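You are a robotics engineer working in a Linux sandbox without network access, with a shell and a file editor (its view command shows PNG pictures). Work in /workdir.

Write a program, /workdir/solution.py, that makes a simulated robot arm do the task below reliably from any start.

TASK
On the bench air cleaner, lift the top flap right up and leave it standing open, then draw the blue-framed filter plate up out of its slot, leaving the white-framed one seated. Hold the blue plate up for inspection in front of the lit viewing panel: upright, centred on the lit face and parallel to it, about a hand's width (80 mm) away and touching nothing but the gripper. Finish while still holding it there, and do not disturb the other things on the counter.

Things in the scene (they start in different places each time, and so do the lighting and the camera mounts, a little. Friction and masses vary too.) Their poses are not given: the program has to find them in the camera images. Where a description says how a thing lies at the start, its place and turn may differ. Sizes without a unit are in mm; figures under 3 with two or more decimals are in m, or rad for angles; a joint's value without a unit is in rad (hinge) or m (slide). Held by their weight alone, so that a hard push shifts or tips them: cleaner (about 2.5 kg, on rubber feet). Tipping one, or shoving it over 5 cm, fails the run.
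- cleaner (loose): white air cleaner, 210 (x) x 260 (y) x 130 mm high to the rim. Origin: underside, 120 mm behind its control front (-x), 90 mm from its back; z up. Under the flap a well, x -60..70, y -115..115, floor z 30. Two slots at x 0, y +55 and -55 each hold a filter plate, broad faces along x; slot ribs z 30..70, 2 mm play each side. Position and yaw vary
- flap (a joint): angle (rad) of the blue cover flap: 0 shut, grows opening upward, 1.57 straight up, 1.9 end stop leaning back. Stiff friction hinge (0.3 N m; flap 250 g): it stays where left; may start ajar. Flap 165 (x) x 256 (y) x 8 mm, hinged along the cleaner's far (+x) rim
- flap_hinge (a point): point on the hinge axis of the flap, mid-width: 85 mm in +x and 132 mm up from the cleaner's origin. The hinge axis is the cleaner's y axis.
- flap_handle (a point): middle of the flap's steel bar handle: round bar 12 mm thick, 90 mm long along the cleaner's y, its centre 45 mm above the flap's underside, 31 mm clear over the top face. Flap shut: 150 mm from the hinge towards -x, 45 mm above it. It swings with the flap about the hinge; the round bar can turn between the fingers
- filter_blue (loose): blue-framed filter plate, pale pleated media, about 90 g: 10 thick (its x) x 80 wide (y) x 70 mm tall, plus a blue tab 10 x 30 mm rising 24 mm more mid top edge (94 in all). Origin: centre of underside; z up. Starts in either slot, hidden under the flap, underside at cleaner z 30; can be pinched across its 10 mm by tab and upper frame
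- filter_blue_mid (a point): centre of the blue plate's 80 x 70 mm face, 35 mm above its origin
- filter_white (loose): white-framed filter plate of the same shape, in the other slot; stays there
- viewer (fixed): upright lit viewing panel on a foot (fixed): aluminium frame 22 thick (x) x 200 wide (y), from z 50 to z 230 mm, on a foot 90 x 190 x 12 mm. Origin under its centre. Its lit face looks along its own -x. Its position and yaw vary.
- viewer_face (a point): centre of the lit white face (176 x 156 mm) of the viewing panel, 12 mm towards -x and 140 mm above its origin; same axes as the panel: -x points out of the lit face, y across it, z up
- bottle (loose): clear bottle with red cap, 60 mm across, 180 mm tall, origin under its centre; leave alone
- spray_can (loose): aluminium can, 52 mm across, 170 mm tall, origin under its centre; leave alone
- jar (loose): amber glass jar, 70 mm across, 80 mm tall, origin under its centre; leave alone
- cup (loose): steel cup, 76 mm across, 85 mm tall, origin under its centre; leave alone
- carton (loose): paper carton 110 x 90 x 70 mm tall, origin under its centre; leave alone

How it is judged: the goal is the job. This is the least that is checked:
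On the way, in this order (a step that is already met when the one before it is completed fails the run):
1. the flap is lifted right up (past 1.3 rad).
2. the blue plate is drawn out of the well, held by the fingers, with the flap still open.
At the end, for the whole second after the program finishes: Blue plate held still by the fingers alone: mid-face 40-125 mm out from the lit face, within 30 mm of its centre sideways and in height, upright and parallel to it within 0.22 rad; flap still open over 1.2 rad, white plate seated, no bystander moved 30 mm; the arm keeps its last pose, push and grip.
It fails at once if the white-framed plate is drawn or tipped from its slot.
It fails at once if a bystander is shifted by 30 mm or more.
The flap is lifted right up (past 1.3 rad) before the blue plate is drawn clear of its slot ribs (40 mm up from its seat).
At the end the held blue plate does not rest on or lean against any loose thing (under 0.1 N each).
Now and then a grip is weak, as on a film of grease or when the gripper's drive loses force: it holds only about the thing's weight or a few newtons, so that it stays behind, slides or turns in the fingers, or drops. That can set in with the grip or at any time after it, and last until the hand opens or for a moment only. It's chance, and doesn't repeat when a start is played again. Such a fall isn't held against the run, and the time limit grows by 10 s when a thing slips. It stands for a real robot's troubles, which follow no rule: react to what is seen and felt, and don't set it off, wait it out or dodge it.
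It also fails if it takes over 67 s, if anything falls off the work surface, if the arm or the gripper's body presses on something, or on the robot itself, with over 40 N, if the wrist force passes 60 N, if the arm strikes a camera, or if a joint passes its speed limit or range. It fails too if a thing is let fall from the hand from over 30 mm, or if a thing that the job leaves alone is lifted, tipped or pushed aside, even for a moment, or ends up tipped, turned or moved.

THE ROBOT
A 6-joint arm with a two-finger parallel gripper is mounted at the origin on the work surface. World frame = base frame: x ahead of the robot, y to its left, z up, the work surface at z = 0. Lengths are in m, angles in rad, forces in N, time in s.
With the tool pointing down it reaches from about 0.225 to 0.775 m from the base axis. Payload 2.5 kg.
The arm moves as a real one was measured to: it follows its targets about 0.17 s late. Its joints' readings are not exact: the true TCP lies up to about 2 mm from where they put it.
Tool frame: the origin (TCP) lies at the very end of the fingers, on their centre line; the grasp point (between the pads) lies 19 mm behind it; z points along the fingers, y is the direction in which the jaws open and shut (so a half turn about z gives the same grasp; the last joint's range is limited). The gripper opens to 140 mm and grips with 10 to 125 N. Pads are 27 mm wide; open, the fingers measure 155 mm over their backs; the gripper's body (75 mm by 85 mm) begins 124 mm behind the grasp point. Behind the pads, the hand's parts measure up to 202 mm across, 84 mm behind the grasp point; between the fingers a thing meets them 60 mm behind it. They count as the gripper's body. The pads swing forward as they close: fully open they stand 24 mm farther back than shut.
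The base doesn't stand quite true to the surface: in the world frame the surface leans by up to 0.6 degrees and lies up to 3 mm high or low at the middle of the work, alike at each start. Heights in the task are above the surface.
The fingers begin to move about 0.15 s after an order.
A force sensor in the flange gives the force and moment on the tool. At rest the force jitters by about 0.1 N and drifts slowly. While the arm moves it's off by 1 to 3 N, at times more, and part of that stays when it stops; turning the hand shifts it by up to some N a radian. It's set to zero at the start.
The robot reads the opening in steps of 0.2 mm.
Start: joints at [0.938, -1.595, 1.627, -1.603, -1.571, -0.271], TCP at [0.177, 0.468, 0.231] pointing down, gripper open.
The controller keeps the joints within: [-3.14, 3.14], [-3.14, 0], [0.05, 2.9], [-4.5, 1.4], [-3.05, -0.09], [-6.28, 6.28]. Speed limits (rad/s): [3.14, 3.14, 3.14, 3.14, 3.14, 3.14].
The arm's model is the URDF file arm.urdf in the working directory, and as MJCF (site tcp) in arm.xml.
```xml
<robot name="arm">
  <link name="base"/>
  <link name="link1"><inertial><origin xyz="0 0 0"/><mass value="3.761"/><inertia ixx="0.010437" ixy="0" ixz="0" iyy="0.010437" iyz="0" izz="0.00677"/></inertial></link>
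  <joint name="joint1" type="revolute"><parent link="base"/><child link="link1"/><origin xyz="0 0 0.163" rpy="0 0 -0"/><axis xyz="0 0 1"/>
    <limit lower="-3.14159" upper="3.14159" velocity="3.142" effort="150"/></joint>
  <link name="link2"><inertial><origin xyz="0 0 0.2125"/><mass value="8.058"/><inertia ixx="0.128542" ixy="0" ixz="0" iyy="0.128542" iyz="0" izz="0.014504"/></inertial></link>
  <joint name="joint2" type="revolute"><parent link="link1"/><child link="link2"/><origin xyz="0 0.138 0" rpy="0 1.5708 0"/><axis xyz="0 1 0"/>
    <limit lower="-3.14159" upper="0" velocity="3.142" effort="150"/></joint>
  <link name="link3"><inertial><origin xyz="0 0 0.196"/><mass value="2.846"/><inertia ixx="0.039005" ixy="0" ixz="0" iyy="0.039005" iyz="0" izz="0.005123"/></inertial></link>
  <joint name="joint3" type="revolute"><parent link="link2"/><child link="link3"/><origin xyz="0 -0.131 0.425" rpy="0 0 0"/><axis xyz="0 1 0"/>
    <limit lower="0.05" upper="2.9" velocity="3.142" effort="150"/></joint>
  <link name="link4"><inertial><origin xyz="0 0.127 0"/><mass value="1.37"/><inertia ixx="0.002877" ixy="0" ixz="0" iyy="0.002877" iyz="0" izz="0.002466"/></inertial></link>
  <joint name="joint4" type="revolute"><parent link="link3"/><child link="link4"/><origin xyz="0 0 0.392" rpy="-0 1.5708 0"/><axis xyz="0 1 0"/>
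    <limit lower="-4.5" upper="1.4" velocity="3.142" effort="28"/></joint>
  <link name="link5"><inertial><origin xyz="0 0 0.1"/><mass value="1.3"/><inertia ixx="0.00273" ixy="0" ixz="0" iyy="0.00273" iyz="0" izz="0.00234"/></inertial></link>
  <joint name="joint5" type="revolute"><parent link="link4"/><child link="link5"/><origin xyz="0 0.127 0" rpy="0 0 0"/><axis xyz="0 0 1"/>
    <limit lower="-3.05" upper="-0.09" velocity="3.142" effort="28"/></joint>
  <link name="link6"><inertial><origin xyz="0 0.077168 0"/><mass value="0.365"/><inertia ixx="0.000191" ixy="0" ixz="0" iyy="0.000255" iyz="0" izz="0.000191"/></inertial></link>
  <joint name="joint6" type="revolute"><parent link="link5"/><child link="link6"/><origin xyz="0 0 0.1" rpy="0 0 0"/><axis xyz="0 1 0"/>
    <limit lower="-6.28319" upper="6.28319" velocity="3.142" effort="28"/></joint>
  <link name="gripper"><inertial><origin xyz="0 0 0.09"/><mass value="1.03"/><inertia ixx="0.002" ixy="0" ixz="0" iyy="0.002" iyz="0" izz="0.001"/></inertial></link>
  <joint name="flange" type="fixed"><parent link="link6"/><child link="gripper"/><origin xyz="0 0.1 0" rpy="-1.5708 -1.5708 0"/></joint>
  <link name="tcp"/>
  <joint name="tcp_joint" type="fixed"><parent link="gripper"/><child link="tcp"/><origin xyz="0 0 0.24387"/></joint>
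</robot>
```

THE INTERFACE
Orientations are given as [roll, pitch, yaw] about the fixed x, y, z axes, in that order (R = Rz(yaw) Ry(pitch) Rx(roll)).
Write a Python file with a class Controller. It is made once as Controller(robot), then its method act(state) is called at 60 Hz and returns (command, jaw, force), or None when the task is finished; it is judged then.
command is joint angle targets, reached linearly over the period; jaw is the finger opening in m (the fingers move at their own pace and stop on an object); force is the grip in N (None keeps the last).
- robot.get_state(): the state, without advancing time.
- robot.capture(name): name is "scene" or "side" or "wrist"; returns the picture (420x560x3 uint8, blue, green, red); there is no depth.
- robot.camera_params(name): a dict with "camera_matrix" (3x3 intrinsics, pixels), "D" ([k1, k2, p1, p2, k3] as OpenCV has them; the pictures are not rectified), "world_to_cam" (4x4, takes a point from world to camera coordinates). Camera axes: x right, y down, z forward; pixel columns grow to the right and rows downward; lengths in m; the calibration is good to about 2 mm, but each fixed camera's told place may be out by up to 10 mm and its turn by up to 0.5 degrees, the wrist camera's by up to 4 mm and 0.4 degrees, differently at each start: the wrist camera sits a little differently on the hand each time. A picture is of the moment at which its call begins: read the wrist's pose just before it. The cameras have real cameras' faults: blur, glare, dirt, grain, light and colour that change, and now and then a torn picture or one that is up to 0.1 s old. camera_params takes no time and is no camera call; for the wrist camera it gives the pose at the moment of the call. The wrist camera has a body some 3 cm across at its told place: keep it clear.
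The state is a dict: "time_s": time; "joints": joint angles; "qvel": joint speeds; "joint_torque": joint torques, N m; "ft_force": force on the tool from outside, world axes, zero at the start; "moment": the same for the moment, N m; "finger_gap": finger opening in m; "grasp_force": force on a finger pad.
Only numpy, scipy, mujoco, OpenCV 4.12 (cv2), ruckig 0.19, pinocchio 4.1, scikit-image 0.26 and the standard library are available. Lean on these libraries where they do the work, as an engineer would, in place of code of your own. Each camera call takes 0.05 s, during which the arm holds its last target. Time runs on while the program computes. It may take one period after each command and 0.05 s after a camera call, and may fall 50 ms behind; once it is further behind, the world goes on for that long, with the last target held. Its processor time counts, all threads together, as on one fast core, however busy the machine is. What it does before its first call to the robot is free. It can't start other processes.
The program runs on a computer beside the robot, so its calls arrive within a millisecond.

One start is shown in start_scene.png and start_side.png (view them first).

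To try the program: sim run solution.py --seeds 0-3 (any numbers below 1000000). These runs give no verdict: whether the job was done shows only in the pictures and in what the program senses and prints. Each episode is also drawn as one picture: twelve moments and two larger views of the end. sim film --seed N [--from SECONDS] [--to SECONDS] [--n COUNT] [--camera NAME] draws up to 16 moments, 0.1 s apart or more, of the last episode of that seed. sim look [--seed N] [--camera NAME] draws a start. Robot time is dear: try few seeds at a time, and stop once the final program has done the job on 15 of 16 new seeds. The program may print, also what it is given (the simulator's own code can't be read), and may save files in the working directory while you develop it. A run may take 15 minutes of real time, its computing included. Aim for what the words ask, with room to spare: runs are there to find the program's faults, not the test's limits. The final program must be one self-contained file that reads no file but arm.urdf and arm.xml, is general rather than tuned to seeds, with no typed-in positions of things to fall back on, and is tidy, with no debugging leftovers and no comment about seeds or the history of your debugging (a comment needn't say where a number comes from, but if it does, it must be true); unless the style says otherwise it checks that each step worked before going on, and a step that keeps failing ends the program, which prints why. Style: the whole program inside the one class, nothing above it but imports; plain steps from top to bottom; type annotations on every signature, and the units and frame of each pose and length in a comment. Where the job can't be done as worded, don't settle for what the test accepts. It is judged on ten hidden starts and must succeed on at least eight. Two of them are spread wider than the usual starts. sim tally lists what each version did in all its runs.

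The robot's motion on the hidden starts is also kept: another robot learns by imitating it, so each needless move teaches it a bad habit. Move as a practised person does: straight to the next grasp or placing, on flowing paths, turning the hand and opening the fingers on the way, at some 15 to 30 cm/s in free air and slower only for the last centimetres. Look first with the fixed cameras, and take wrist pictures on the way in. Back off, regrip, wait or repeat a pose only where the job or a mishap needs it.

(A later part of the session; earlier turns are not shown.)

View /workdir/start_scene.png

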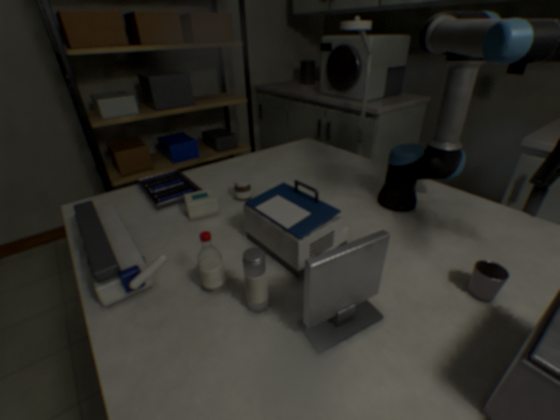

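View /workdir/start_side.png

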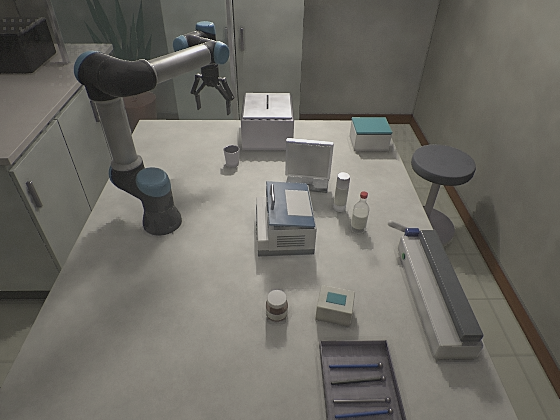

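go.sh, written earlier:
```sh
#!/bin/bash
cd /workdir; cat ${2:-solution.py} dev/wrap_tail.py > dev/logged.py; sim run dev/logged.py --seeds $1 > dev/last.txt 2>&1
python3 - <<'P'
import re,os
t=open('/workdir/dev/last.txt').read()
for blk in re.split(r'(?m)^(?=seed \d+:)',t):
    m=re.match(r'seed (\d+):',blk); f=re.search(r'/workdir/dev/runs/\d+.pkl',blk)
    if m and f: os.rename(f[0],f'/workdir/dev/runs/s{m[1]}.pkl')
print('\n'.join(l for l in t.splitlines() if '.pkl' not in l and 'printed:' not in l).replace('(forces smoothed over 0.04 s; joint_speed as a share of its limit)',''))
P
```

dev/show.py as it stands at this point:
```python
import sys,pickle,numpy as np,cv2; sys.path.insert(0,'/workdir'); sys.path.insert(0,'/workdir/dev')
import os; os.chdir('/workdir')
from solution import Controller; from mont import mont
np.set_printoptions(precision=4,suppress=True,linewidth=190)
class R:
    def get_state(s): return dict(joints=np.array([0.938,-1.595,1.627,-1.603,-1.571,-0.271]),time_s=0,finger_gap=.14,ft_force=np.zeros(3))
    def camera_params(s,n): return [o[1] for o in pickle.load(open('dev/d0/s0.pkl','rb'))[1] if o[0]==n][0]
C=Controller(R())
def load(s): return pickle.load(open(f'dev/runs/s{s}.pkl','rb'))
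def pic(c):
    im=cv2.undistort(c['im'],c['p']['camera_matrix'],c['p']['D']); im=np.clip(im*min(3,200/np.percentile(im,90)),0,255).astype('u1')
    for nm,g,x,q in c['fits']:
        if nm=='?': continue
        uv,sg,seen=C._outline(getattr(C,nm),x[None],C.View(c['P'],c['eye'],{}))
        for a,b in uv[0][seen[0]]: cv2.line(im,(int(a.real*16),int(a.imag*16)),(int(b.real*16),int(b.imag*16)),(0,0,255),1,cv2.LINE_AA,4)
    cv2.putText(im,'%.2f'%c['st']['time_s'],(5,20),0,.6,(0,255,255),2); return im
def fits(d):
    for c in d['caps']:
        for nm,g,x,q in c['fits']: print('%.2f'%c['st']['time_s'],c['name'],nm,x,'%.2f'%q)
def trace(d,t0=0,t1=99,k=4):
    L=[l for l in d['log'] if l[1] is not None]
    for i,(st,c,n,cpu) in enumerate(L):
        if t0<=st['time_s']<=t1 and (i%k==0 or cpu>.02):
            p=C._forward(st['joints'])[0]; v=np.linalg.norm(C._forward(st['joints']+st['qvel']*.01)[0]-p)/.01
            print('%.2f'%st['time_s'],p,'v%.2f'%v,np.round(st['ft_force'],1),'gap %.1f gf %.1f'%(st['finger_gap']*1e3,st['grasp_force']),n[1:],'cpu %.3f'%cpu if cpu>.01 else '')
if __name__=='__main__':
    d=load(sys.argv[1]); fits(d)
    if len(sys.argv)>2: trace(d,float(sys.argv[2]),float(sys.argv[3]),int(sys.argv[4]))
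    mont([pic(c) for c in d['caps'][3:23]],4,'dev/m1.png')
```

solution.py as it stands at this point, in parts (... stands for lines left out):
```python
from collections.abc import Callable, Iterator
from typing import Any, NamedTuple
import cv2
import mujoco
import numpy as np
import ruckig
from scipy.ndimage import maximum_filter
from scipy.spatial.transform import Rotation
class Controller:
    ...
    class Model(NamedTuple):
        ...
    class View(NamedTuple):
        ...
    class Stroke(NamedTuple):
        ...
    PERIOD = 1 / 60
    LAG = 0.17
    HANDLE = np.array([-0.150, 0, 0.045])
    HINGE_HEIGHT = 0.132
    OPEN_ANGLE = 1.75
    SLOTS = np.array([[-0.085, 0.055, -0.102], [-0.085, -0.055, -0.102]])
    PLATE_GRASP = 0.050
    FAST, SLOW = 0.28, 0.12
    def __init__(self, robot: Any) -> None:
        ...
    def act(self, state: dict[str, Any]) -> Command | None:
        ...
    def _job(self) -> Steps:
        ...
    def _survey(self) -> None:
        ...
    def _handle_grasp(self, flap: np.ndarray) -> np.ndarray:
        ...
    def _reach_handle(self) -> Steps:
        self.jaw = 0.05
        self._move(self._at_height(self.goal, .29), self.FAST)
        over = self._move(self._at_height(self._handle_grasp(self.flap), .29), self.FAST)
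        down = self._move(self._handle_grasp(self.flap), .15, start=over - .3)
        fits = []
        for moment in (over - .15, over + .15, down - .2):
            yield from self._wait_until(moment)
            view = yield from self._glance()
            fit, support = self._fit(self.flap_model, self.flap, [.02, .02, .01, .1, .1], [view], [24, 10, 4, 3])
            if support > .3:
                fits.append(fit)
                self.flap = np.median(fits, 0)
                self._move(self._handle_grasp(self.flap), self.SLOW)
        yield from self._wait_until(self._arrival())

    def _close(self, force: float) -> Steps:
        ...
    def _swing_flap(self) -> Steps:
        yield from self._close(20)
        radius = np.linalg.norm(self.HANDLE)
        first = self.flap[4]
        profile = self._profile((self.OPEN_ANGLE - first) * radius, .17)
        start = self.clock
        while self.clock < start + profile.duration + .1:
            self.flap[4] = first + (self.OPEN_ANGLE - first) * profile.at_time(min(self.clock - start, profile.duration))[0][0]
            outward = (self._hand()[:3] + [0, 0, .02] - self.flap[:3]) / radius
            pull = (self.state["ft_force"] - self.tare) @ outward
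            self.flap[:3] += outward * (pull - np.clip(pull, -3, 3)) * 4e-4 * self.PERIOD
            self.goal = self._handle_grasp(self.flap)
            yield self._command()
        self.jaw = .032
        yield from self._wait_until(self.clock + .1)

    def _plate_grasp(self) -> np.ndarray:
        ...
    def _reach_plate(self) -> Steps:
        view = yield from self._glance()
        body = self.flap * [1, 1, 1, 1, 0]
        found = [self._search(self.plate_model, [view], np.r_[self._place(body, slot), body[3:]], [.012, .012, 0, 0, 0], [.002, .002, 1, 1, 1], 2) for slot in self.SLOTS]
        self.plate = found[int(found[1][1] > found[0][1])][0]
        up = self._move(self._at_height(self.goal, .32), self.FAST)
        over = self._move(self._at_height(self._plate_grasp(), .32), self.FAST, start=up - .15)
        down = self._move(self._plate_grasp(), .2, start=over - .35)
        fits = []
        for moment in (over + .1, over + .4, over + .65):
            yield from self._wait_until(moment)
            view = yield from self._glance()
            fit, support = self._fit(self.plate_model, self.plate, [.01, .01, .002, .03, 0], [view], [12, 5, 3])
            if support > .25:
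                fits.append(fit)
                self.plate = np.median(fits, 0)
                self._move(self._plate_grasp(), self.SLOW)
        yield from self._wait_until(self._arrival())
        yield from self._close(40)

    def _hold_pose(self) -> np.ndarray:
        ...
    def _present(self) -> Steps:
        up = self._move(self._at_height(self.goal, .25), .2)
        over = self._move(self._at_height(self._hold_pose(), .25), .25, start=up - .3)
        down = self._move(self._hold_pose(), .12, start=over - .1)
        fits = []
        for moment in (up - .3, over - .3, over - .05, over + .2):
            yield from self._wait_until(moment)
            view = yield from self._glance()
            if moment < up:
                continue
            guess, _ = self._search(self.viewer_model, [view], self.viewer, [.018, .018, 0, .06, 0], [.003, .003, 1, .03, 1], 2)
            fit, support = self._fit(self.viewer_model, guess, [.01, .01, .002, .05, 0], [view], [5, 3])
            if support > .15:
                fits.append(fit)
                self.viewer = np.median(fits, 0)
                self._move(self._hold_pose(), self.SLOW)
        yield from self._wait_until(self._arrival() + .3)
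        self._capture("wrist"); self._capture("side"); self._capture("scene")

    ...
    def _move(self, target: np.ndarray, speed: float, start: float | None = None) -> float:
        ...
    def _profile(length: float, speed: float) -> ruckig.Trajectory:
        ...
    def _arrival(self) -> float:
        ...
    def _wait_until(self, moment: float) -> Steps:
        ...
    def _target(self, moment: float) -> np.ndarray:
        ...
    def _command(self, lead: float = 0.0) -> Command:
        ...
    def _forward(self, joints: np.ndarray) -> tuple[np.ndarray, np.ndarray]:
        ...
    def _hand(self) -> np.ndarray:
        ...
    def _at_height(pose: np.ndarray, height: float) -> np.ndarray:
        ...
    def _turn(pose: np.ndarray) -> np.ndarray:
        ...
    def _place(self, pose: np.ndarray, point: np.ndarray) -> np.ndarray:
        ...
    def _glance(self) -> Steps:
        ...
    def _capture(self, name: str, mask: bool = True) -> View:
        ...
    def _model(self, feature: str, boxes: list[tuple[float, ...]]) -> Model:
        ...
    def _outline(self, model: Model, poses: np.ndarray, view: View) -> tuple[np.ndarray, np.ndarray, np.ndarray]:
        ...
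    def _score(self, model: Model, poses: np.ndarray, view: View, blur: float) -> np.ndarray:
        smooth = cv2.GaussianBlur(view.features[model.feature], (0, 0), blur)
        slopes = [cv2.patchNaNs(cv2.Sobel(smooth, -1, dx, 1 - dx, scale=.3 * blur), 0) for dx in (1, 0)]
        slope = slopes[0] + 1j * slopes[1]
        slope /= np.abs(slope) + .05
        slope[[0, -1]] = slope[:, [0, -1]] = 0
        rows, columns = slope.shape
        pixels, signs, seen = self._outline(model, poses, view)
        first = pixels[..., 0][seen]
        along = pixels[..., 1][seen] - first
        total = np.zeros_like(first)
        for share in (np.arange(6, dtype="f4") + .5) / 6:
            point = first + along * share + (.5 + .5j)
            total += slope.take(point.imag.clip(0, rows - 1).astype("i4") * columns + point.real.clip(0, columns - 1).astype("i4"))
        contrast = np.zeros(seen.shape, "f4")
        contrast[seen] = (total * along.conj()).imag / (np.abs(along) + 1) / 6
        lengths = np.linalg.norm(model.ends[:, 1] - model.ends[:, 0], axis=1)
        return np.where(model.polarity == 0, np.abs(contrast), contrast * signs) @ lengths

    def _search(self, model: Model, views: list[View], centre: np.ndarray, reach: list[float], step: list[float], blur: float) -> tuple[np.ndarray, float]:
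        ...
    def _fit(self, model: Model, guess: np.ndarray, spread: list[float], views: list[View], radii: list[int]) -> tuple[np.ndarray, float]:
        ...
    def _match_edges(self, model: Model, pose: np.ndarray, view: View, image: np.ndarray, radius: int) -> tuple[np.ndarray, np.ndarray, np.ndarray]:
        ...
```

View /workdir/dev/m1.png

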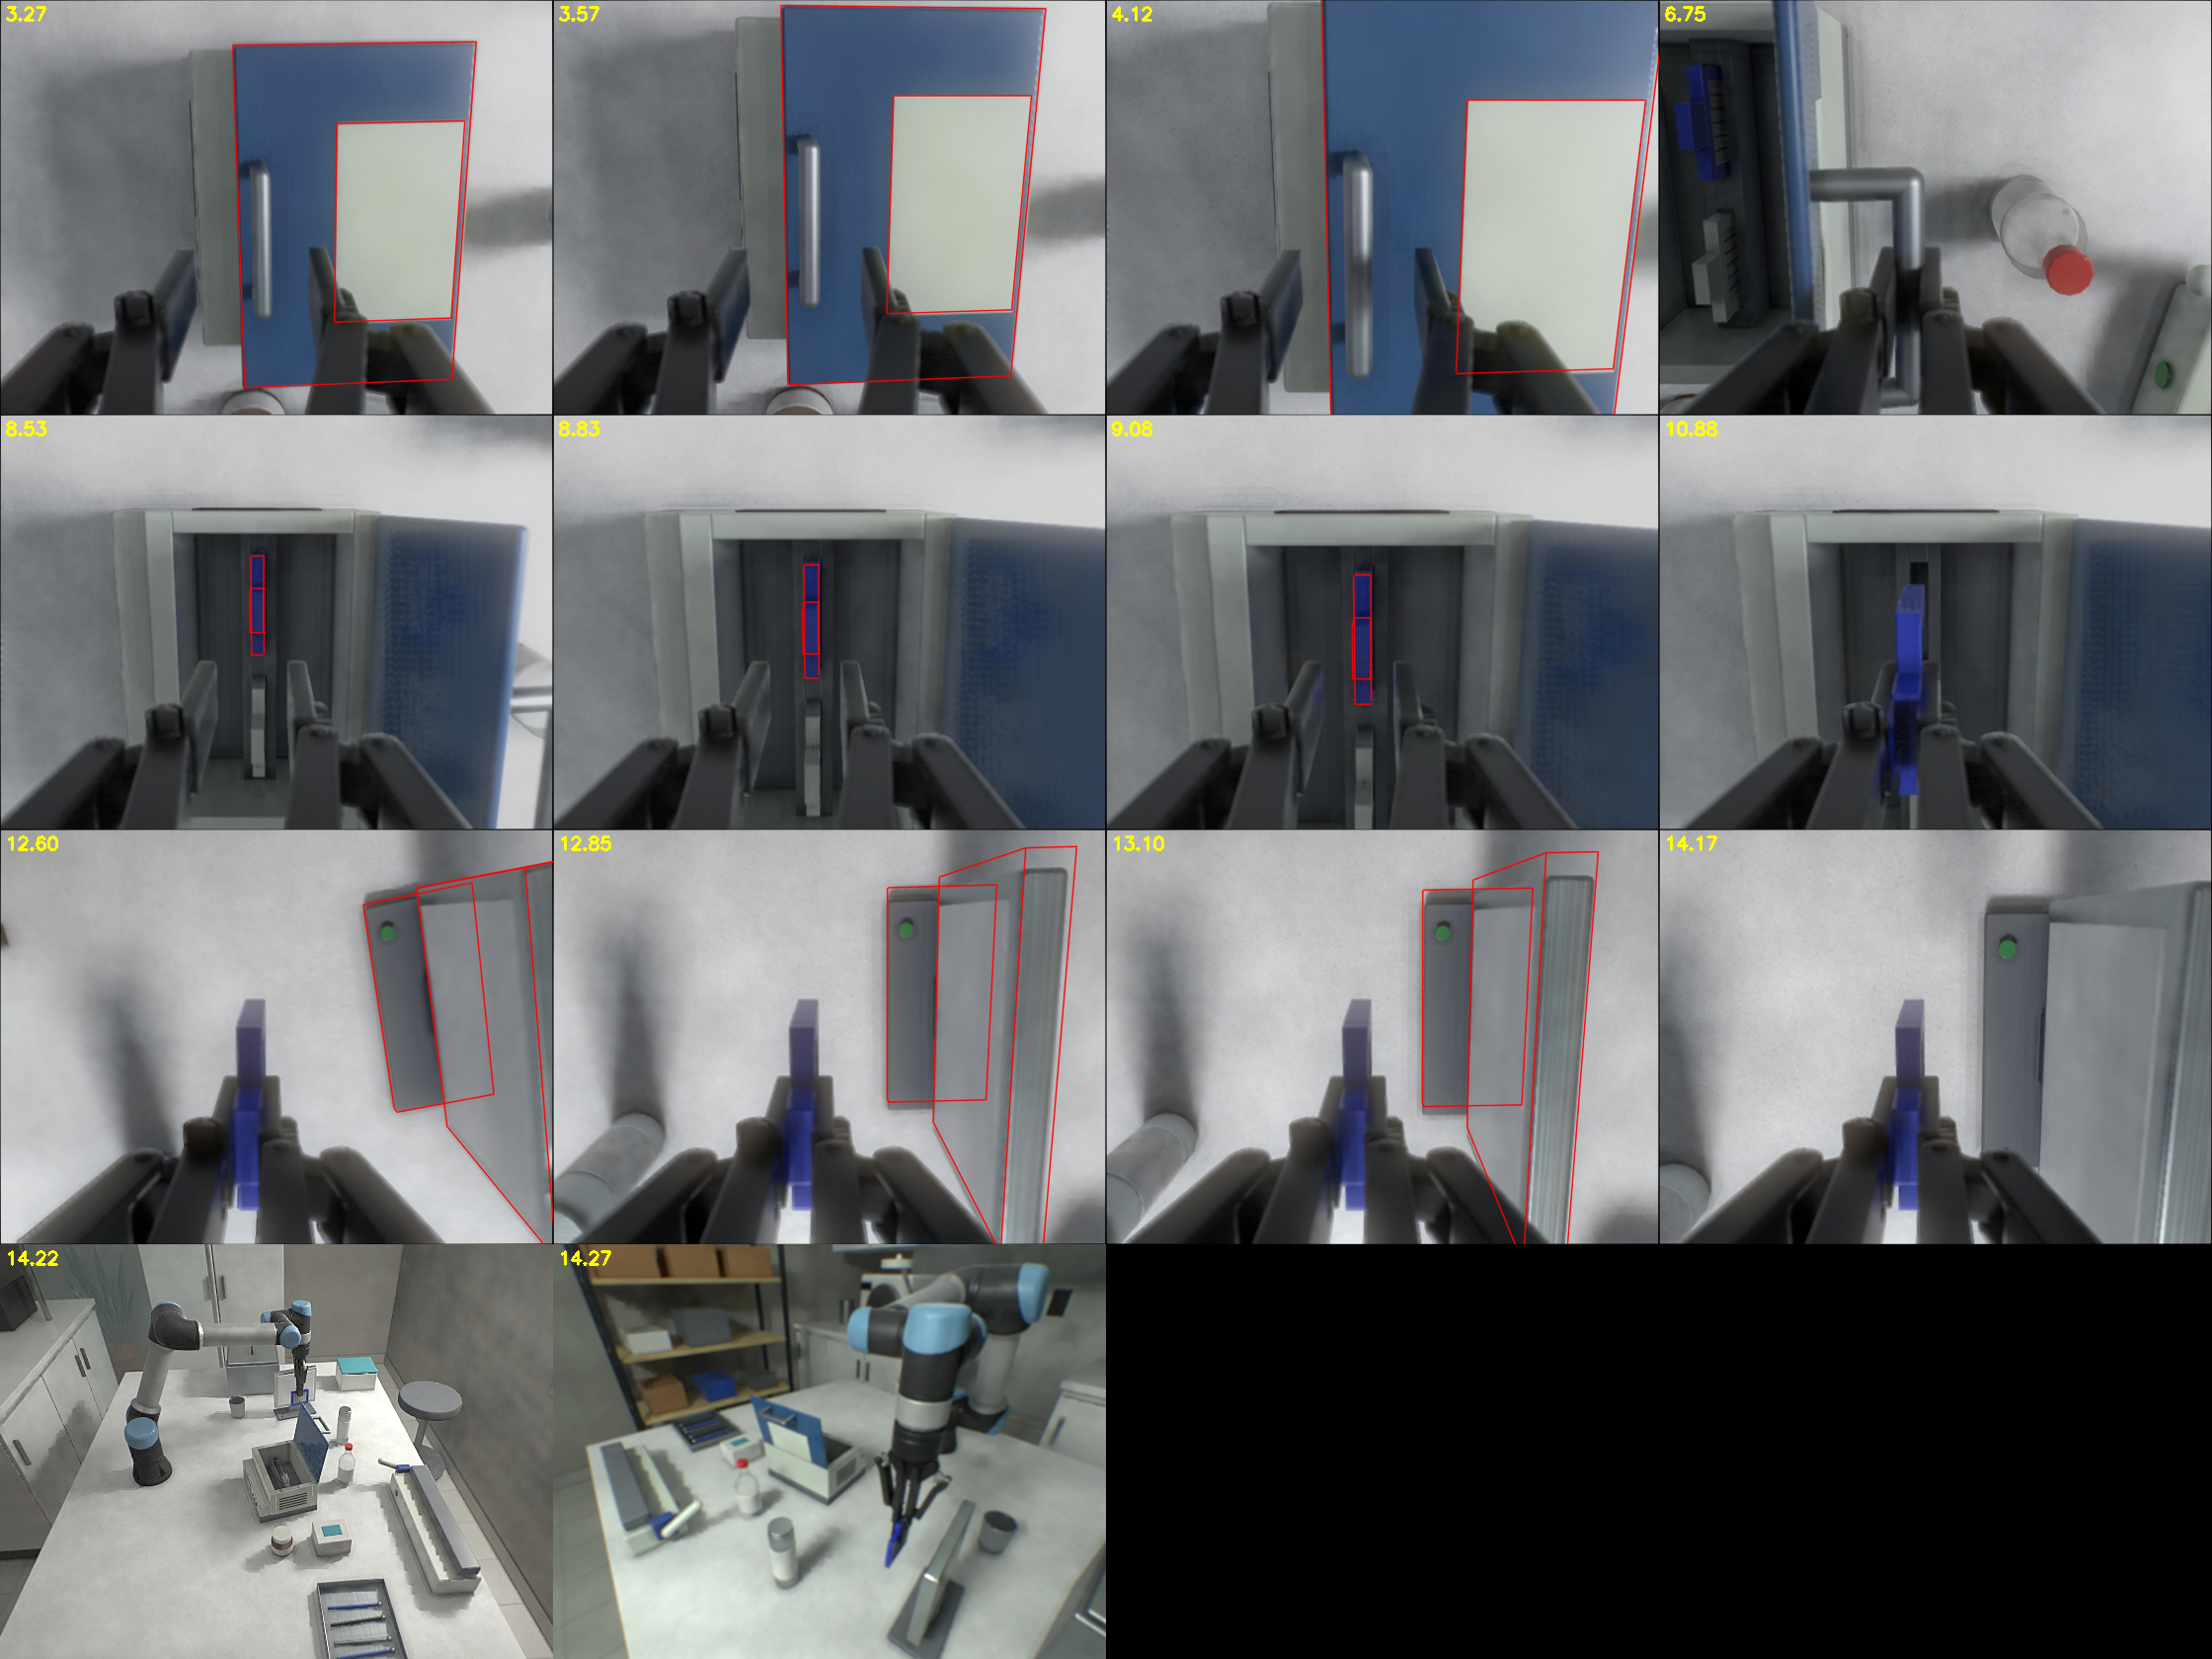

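```bash
cd /workdir; seq 24 83 | xargs -P1 -I{} sh -c 'p=$(sim look --seed {} --camera side | awk "{print \$2}"); mv $p dev/looks/side_{}.png'
python3 - <<'E'
import sys; sys.path.insert(0,'dev')
from show import *
def f(s):
    im=cv2.imread(f'dev/looks/side_{s}.png')[95:295,205:405]; im=np.clip(im*(200/np.percentile(im,90)),0,255).astype('u1'); cv2.putText(im,str(s),(2,195),0,.5,(0,0,255),1); return im
mont([f(s) for s in range(24,84)],10,'dev/m2.png')
d=load(1); L=[l for l in d['log'] if l[1] is not None]
t=np.array([l[0]['time_s'] for l in L]); T=np.arange(1,14,1/60)+1e-6
u=np.array([l[1][0] for l in L])[np.searchsorted(t,T)-1]; q=np.array([np.interp(T,t,[l[0]['joints'][j] for l in L]) for j in range(6)]).T
from scipy.optimize import nnls
A=np.vstack([np.stack([u[40-k:len(u)-k,j] for k in range(40)],1)-q[40:,j:j+1] for j in range(6)])
h=nnls(np.vstack([A,100*np.ones(40),.3*np.diff(np.eye(40),2,axis=0)*.1]),np.r_[np.zeros(len(A)),100,np.zeros(38)])[0]; k=np.arange(40)/60
print(h,h@k,h@k**2-(h@k)**2); np.save('dev/h.npy',h)
E
```

View /workdir/dev/m2.png

```text
[0.003  0.0022 0.0095 0.0294 0.0591 0.0837 0.0927 0.0906 0.0866 0.0811 0.0731 0.0643 0.0576 0.052  0.0472 0.0381 0.0273 0.018  0.0131 0.01   0.0078 0.0051 0.0043 0.0046 0.0045 0.0035 0.0035
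 0.0038 0.0039 0.0039 0.0039 0.0034 0.003  0.0026 0.0013 0.     0.0001 0.0009 0.001  0.0003] 0.16987178496587807 0.009136989395255347
```

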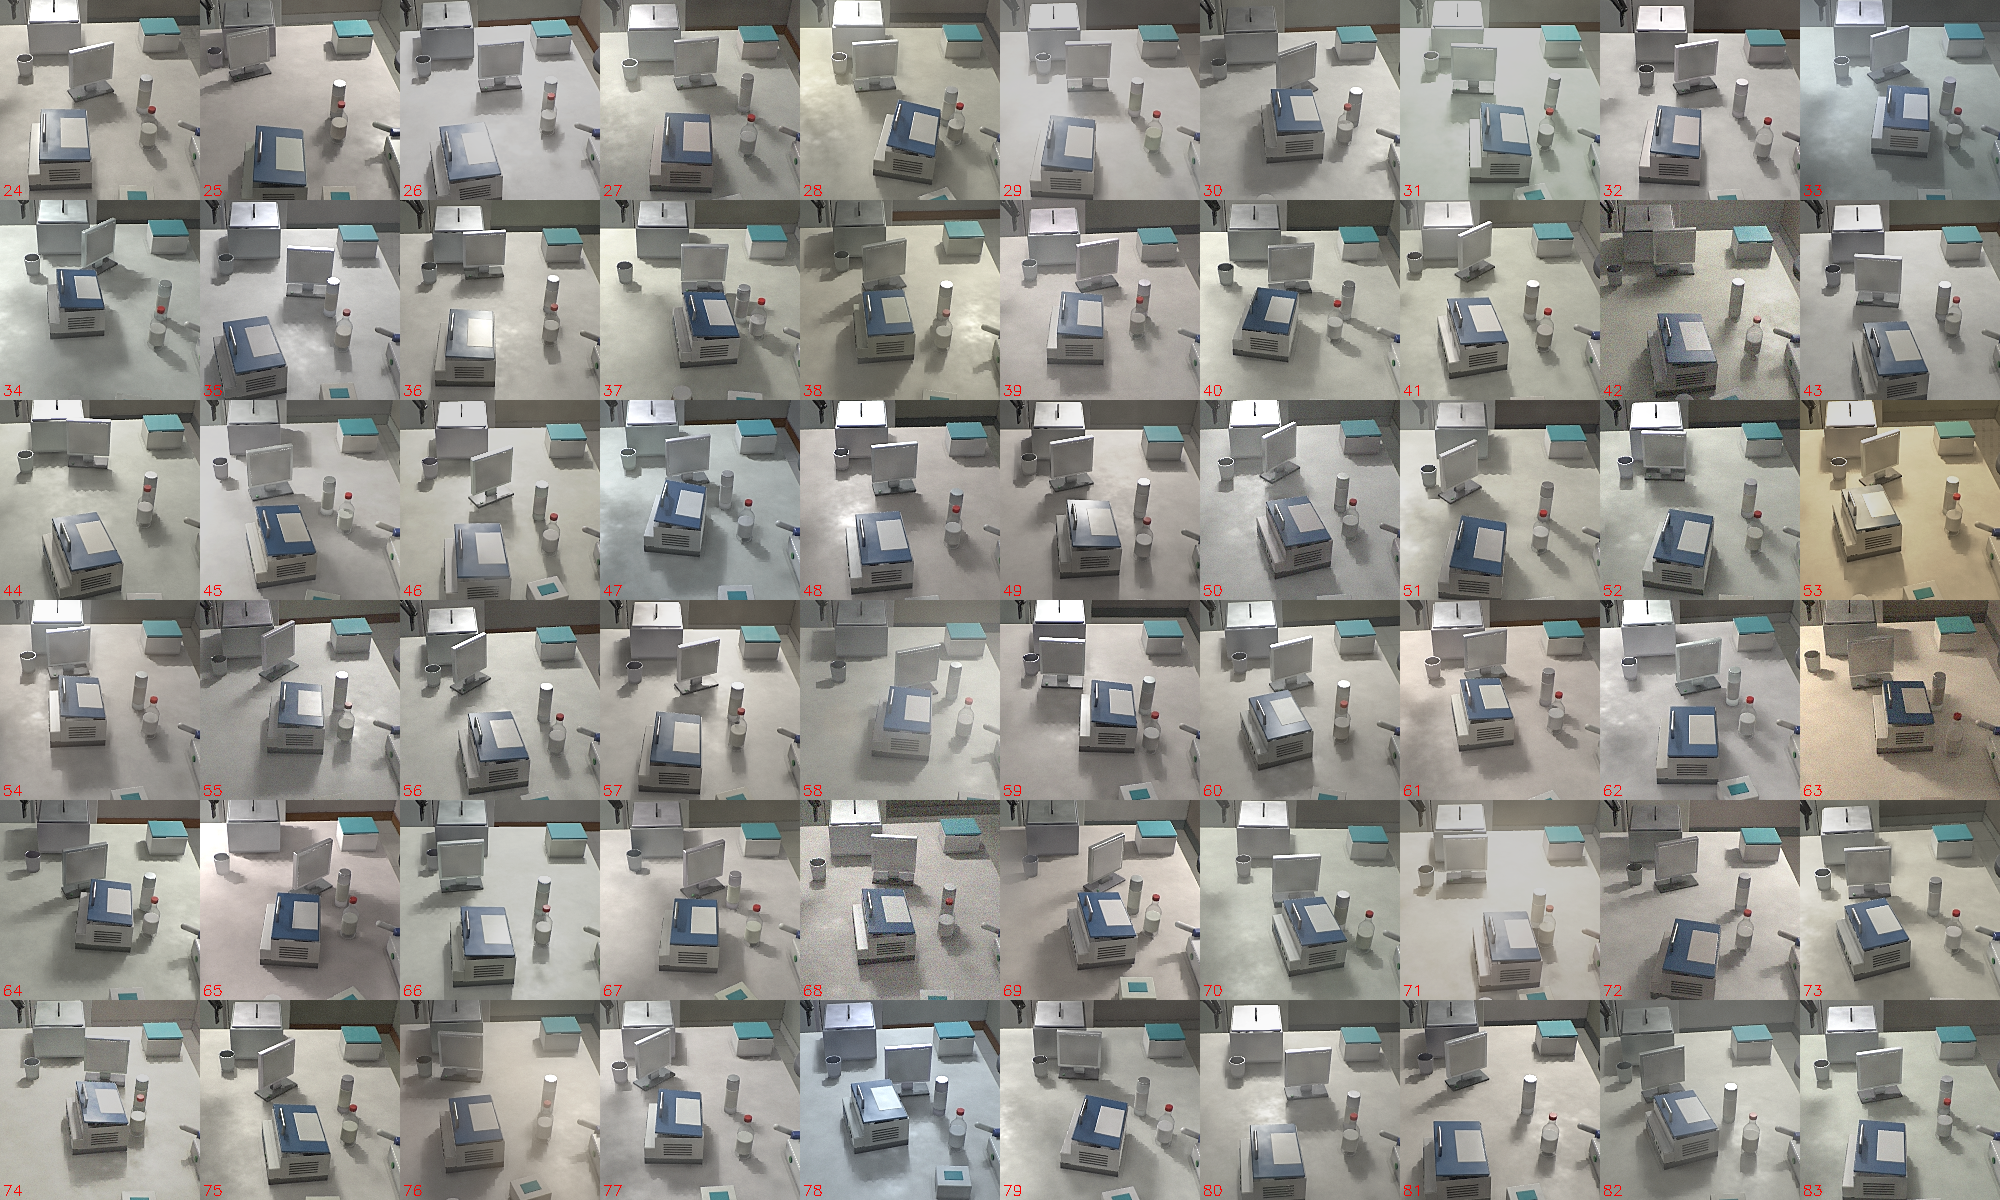

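```bash
cd /workdir; python3 - <<'E'
s=open('solution.py').read()
s=s.replace("self._close(20)","self._close(15)").replace("np.clip(pull, -3, 3)) * 4e-4","np.clip(pull, -2.5, 2.5)) * 8e-4")
s=s.replace("""        slope /= np.abs(slope) + .05
""","""        slope /= np.abs(slope) + .05
""")
s=s.replace("""        total = np.zeros_like(first)
""","""        total, valid = np.zeros_like(first), np.zeros(len(first), "f4")
""").replace("""            total += slope.take(point.imag.clip(0, rows - 1).astype("i4") * columns + point.real.clip(0, columns - 1).astype("i4"))
""","""            sample = slope.take(point.imag.clip(0, rows - 1).astype("i4") * columns + point.real.clip(0, columns - 1).astype("i4"))
            total += sample
            valid += sample != 0
""").replace("(np.abs(along) + 1) / 6","(np.abs(along) + 1) / np.maximum(valid, 3)")
s=s.replace("start=up - .15)","start=up - .27)").replace("start=up - .3)","start=up - .45)").replace("start=over - .1)","start=over - .3)").replace("self.goal, .32)","self.goal, .33)").replace("_plate_grasp(), .32)","_plate_grasp(), .33)")
open('solution.py','w').write(s)
E
dev/go.sh 0; dev/go.sh 42;  dev/go.sh 63; dev/go.sh 65; for s in 0 42 63 65; do python3 dev/show.py $s; done
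python3 - <<'E'
import sys; sys.path.insert(0,'dev')
from show import *
mont([pic(load(s)['caps'][i]) for s in (0,42,63,65) for i in (6,11,13,14)],4,'dev/m1.png')
E
```

View /workdir/dev/m1.png

```text
seed 0: stopped at 7.12 s: joint 4 passed its speed limit (7.12 s, 0.27 s of it while the program computed)
  peaks : {'wrist_N': 33.93, 'joint_speed': 1.13}
seed 0 drawn, picture: /workdir/pics/film_29_0.png
1 run
seed 42: ran (15.39 s, 0.17 s of it while the program computed)
  peaks : {'wrist_N': 13.92, 'joint_speed': 0.34}
seed 42 drawn, picture: /workdir/pics/film_30_42.png
1 run
seed 63: stopped at 7.55 s: joint 4 passed its speed limit (7.55 s, 0.14 s of it while the program computed)
  peaks : {'wrist_N': 59.79, 'joint_speed': 1.58}
seed 63 drawn, picture: /workdir/pics/film_31_63.png
1 run
seed 65: ran (15.32 s, 0.15 s of it while the program computed)
  peaks : {'wrist_N': 10.89, 'joint_speed': 0.4}
seed 65 drawn, picture: /workdir/pics/film_32_65.png
1 run
0.00 side flap_model [ 0.6169 -0.1727  0.1378  0.1046  0.1992] 0.58
0.00 side viewer_model [0.5403 0.4821 0.     1.6006 0.    ] 0.45
0.05 scene flap_model [ 0.6169 -0.1727  0.1378  0.1046  0.1992] 0.58
0.05 scene viewer_model [0.5391 0.4594 0.     1.5989 0.    ] 0.41
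0.10 wrist pads_model [ 0.1748  0.4682  0.2328 -0.3618  0.    ] 0.50
3.27 wrist flap_model [ 0.614  -0.1774  0.1272  0.0897  0.1012] 0.57
3.58 wrist flap_model [ 0.6133 -0.1757  0.1285  0.0972  0.1276] 0.73
3.91 wrist flap_model [ 0.6134 -0.1761  0.1302  0.0926  0.1188] 0.42
8.19 wrist plate_model [ 0.5229 -0.1279  0.0306  0.0942  0.    ] 0.45
8.49 wrist plate_model [ 0.5229 -0.1282  0.0305  0.0937  0.    ] 0.50
8.74 wrist plate_model [ 0.5228 -0.1284  0.0306  0.0935  0.    ] 0.49
12.59 wrist viewer_model [ 0.5344  0.4608 -0.      1.5544  0.    ] 0.16
12.84 wrist viewer_model [ 0.5349  0.4626 -0.0001  1.6009  0.    ] 0.26
13.09 wrist viewer_model [ 0.5348  0.4595 -0.0001  1.5458  0.    ] 0.14
0.00 side flap_model [ 0.6476 -0.1198  0.13   -0.1337 -0.0522] 0.58
0.00 side viewer_model [0.6579 0.2024 0.     2.2279 0.    ] 0.28
0.05 scene flap_model [ 0.6476 -0.1198  0.13   -0.1337 -0.0522] 0.58
0.05 scene viewer_model [0.6754 0.2228 0.     2.2906 0.    ] 0.17
0.10 wrist pads_model [ 0.1745  0.4671  0.2337 -0.3618  0.    ] 0.50
3.00 wrist flap_model [ 0.6574 -0.1181  0.1292 -0.1483 -0.0448] 0.64
3.30 wrist flap_model [ 0.6544 -0.1111  0.1303 -0.1458 -0.0157] 0.54
3.92 wrist flap_model [ 0.6539 -0.1119  0.132  -0.1456 -0.0347] 0.38
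8.42 wrist plate_model [ 0.5767 -0.0435  0.0308 -0.1466  0.    ] 0.43
8.72 wrist plate_model [ 0.5767 -0.0444  0.0307 -0.1452  0.    ] 0.49
8.97 wrist plate_model [ 0.5764 -0.0449  0.0307 -0.1436  0.    ] 0.50
12.52 wrist viewer_model [ 0.6696  0.2251 -0.0001  2.1664  0.    ] 0.22
12.77 wrist viewer_model [ 0.6703  0.225  -0.0004  2.1627  0.    ] 0.19
13.02 wrist viewer_model [ 0.6704  0.2251 -0.0008  2.163   0.    ] 0.13
Traceback (most recent call last):
  File "/workdir/dev/show.py", line 27, in <module>
    d=load(sys.argv[1]); fits(d)
  File "/workdir/dev/show.py", line 9, in load
    def load(s): return pickle.load(open(f'dev/runs/s{s}.pkl','rb'))
                                    ~~~~^^^^^^^^^^^^^^^^^^^^^^^^^^^
FileNotFoundError: [Errno 2] No such file or directory: 'dev/runs/s0.pkl'
Traceback (most recent call last):
  File "/workdir/dev/show.py", line 27, in <module>
    d=load(sys.argv[1]); fits(d)
  File "/workdir/dev/show.py", line 9, in load
    def load(s): return pickle.load(open(f'dev/runs/s{s}.pkl','rb'))
                                    ~~~~^^^^^^^^^^^^^^^^^^^^^^^^^^^
FileNotFoundError: [Errno 2] No such file or directory: 'dev/runs/s63.pkl'
Traceback (most recent call last):
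  File "<stdin>", line 3, in <module>
  File "/workdir/dev/show.py", line 9, in load
    def load(s): return pickle.load(open(f'dev/runs/s{s}.pkl','rb'))
                                    ~~~~^^^^^^^^^^^^^^^^^^^^^^^^^^^
FileNotFoundError: [Errno 2] No such file or directory: 'dev/runs/s0.pkl'
```

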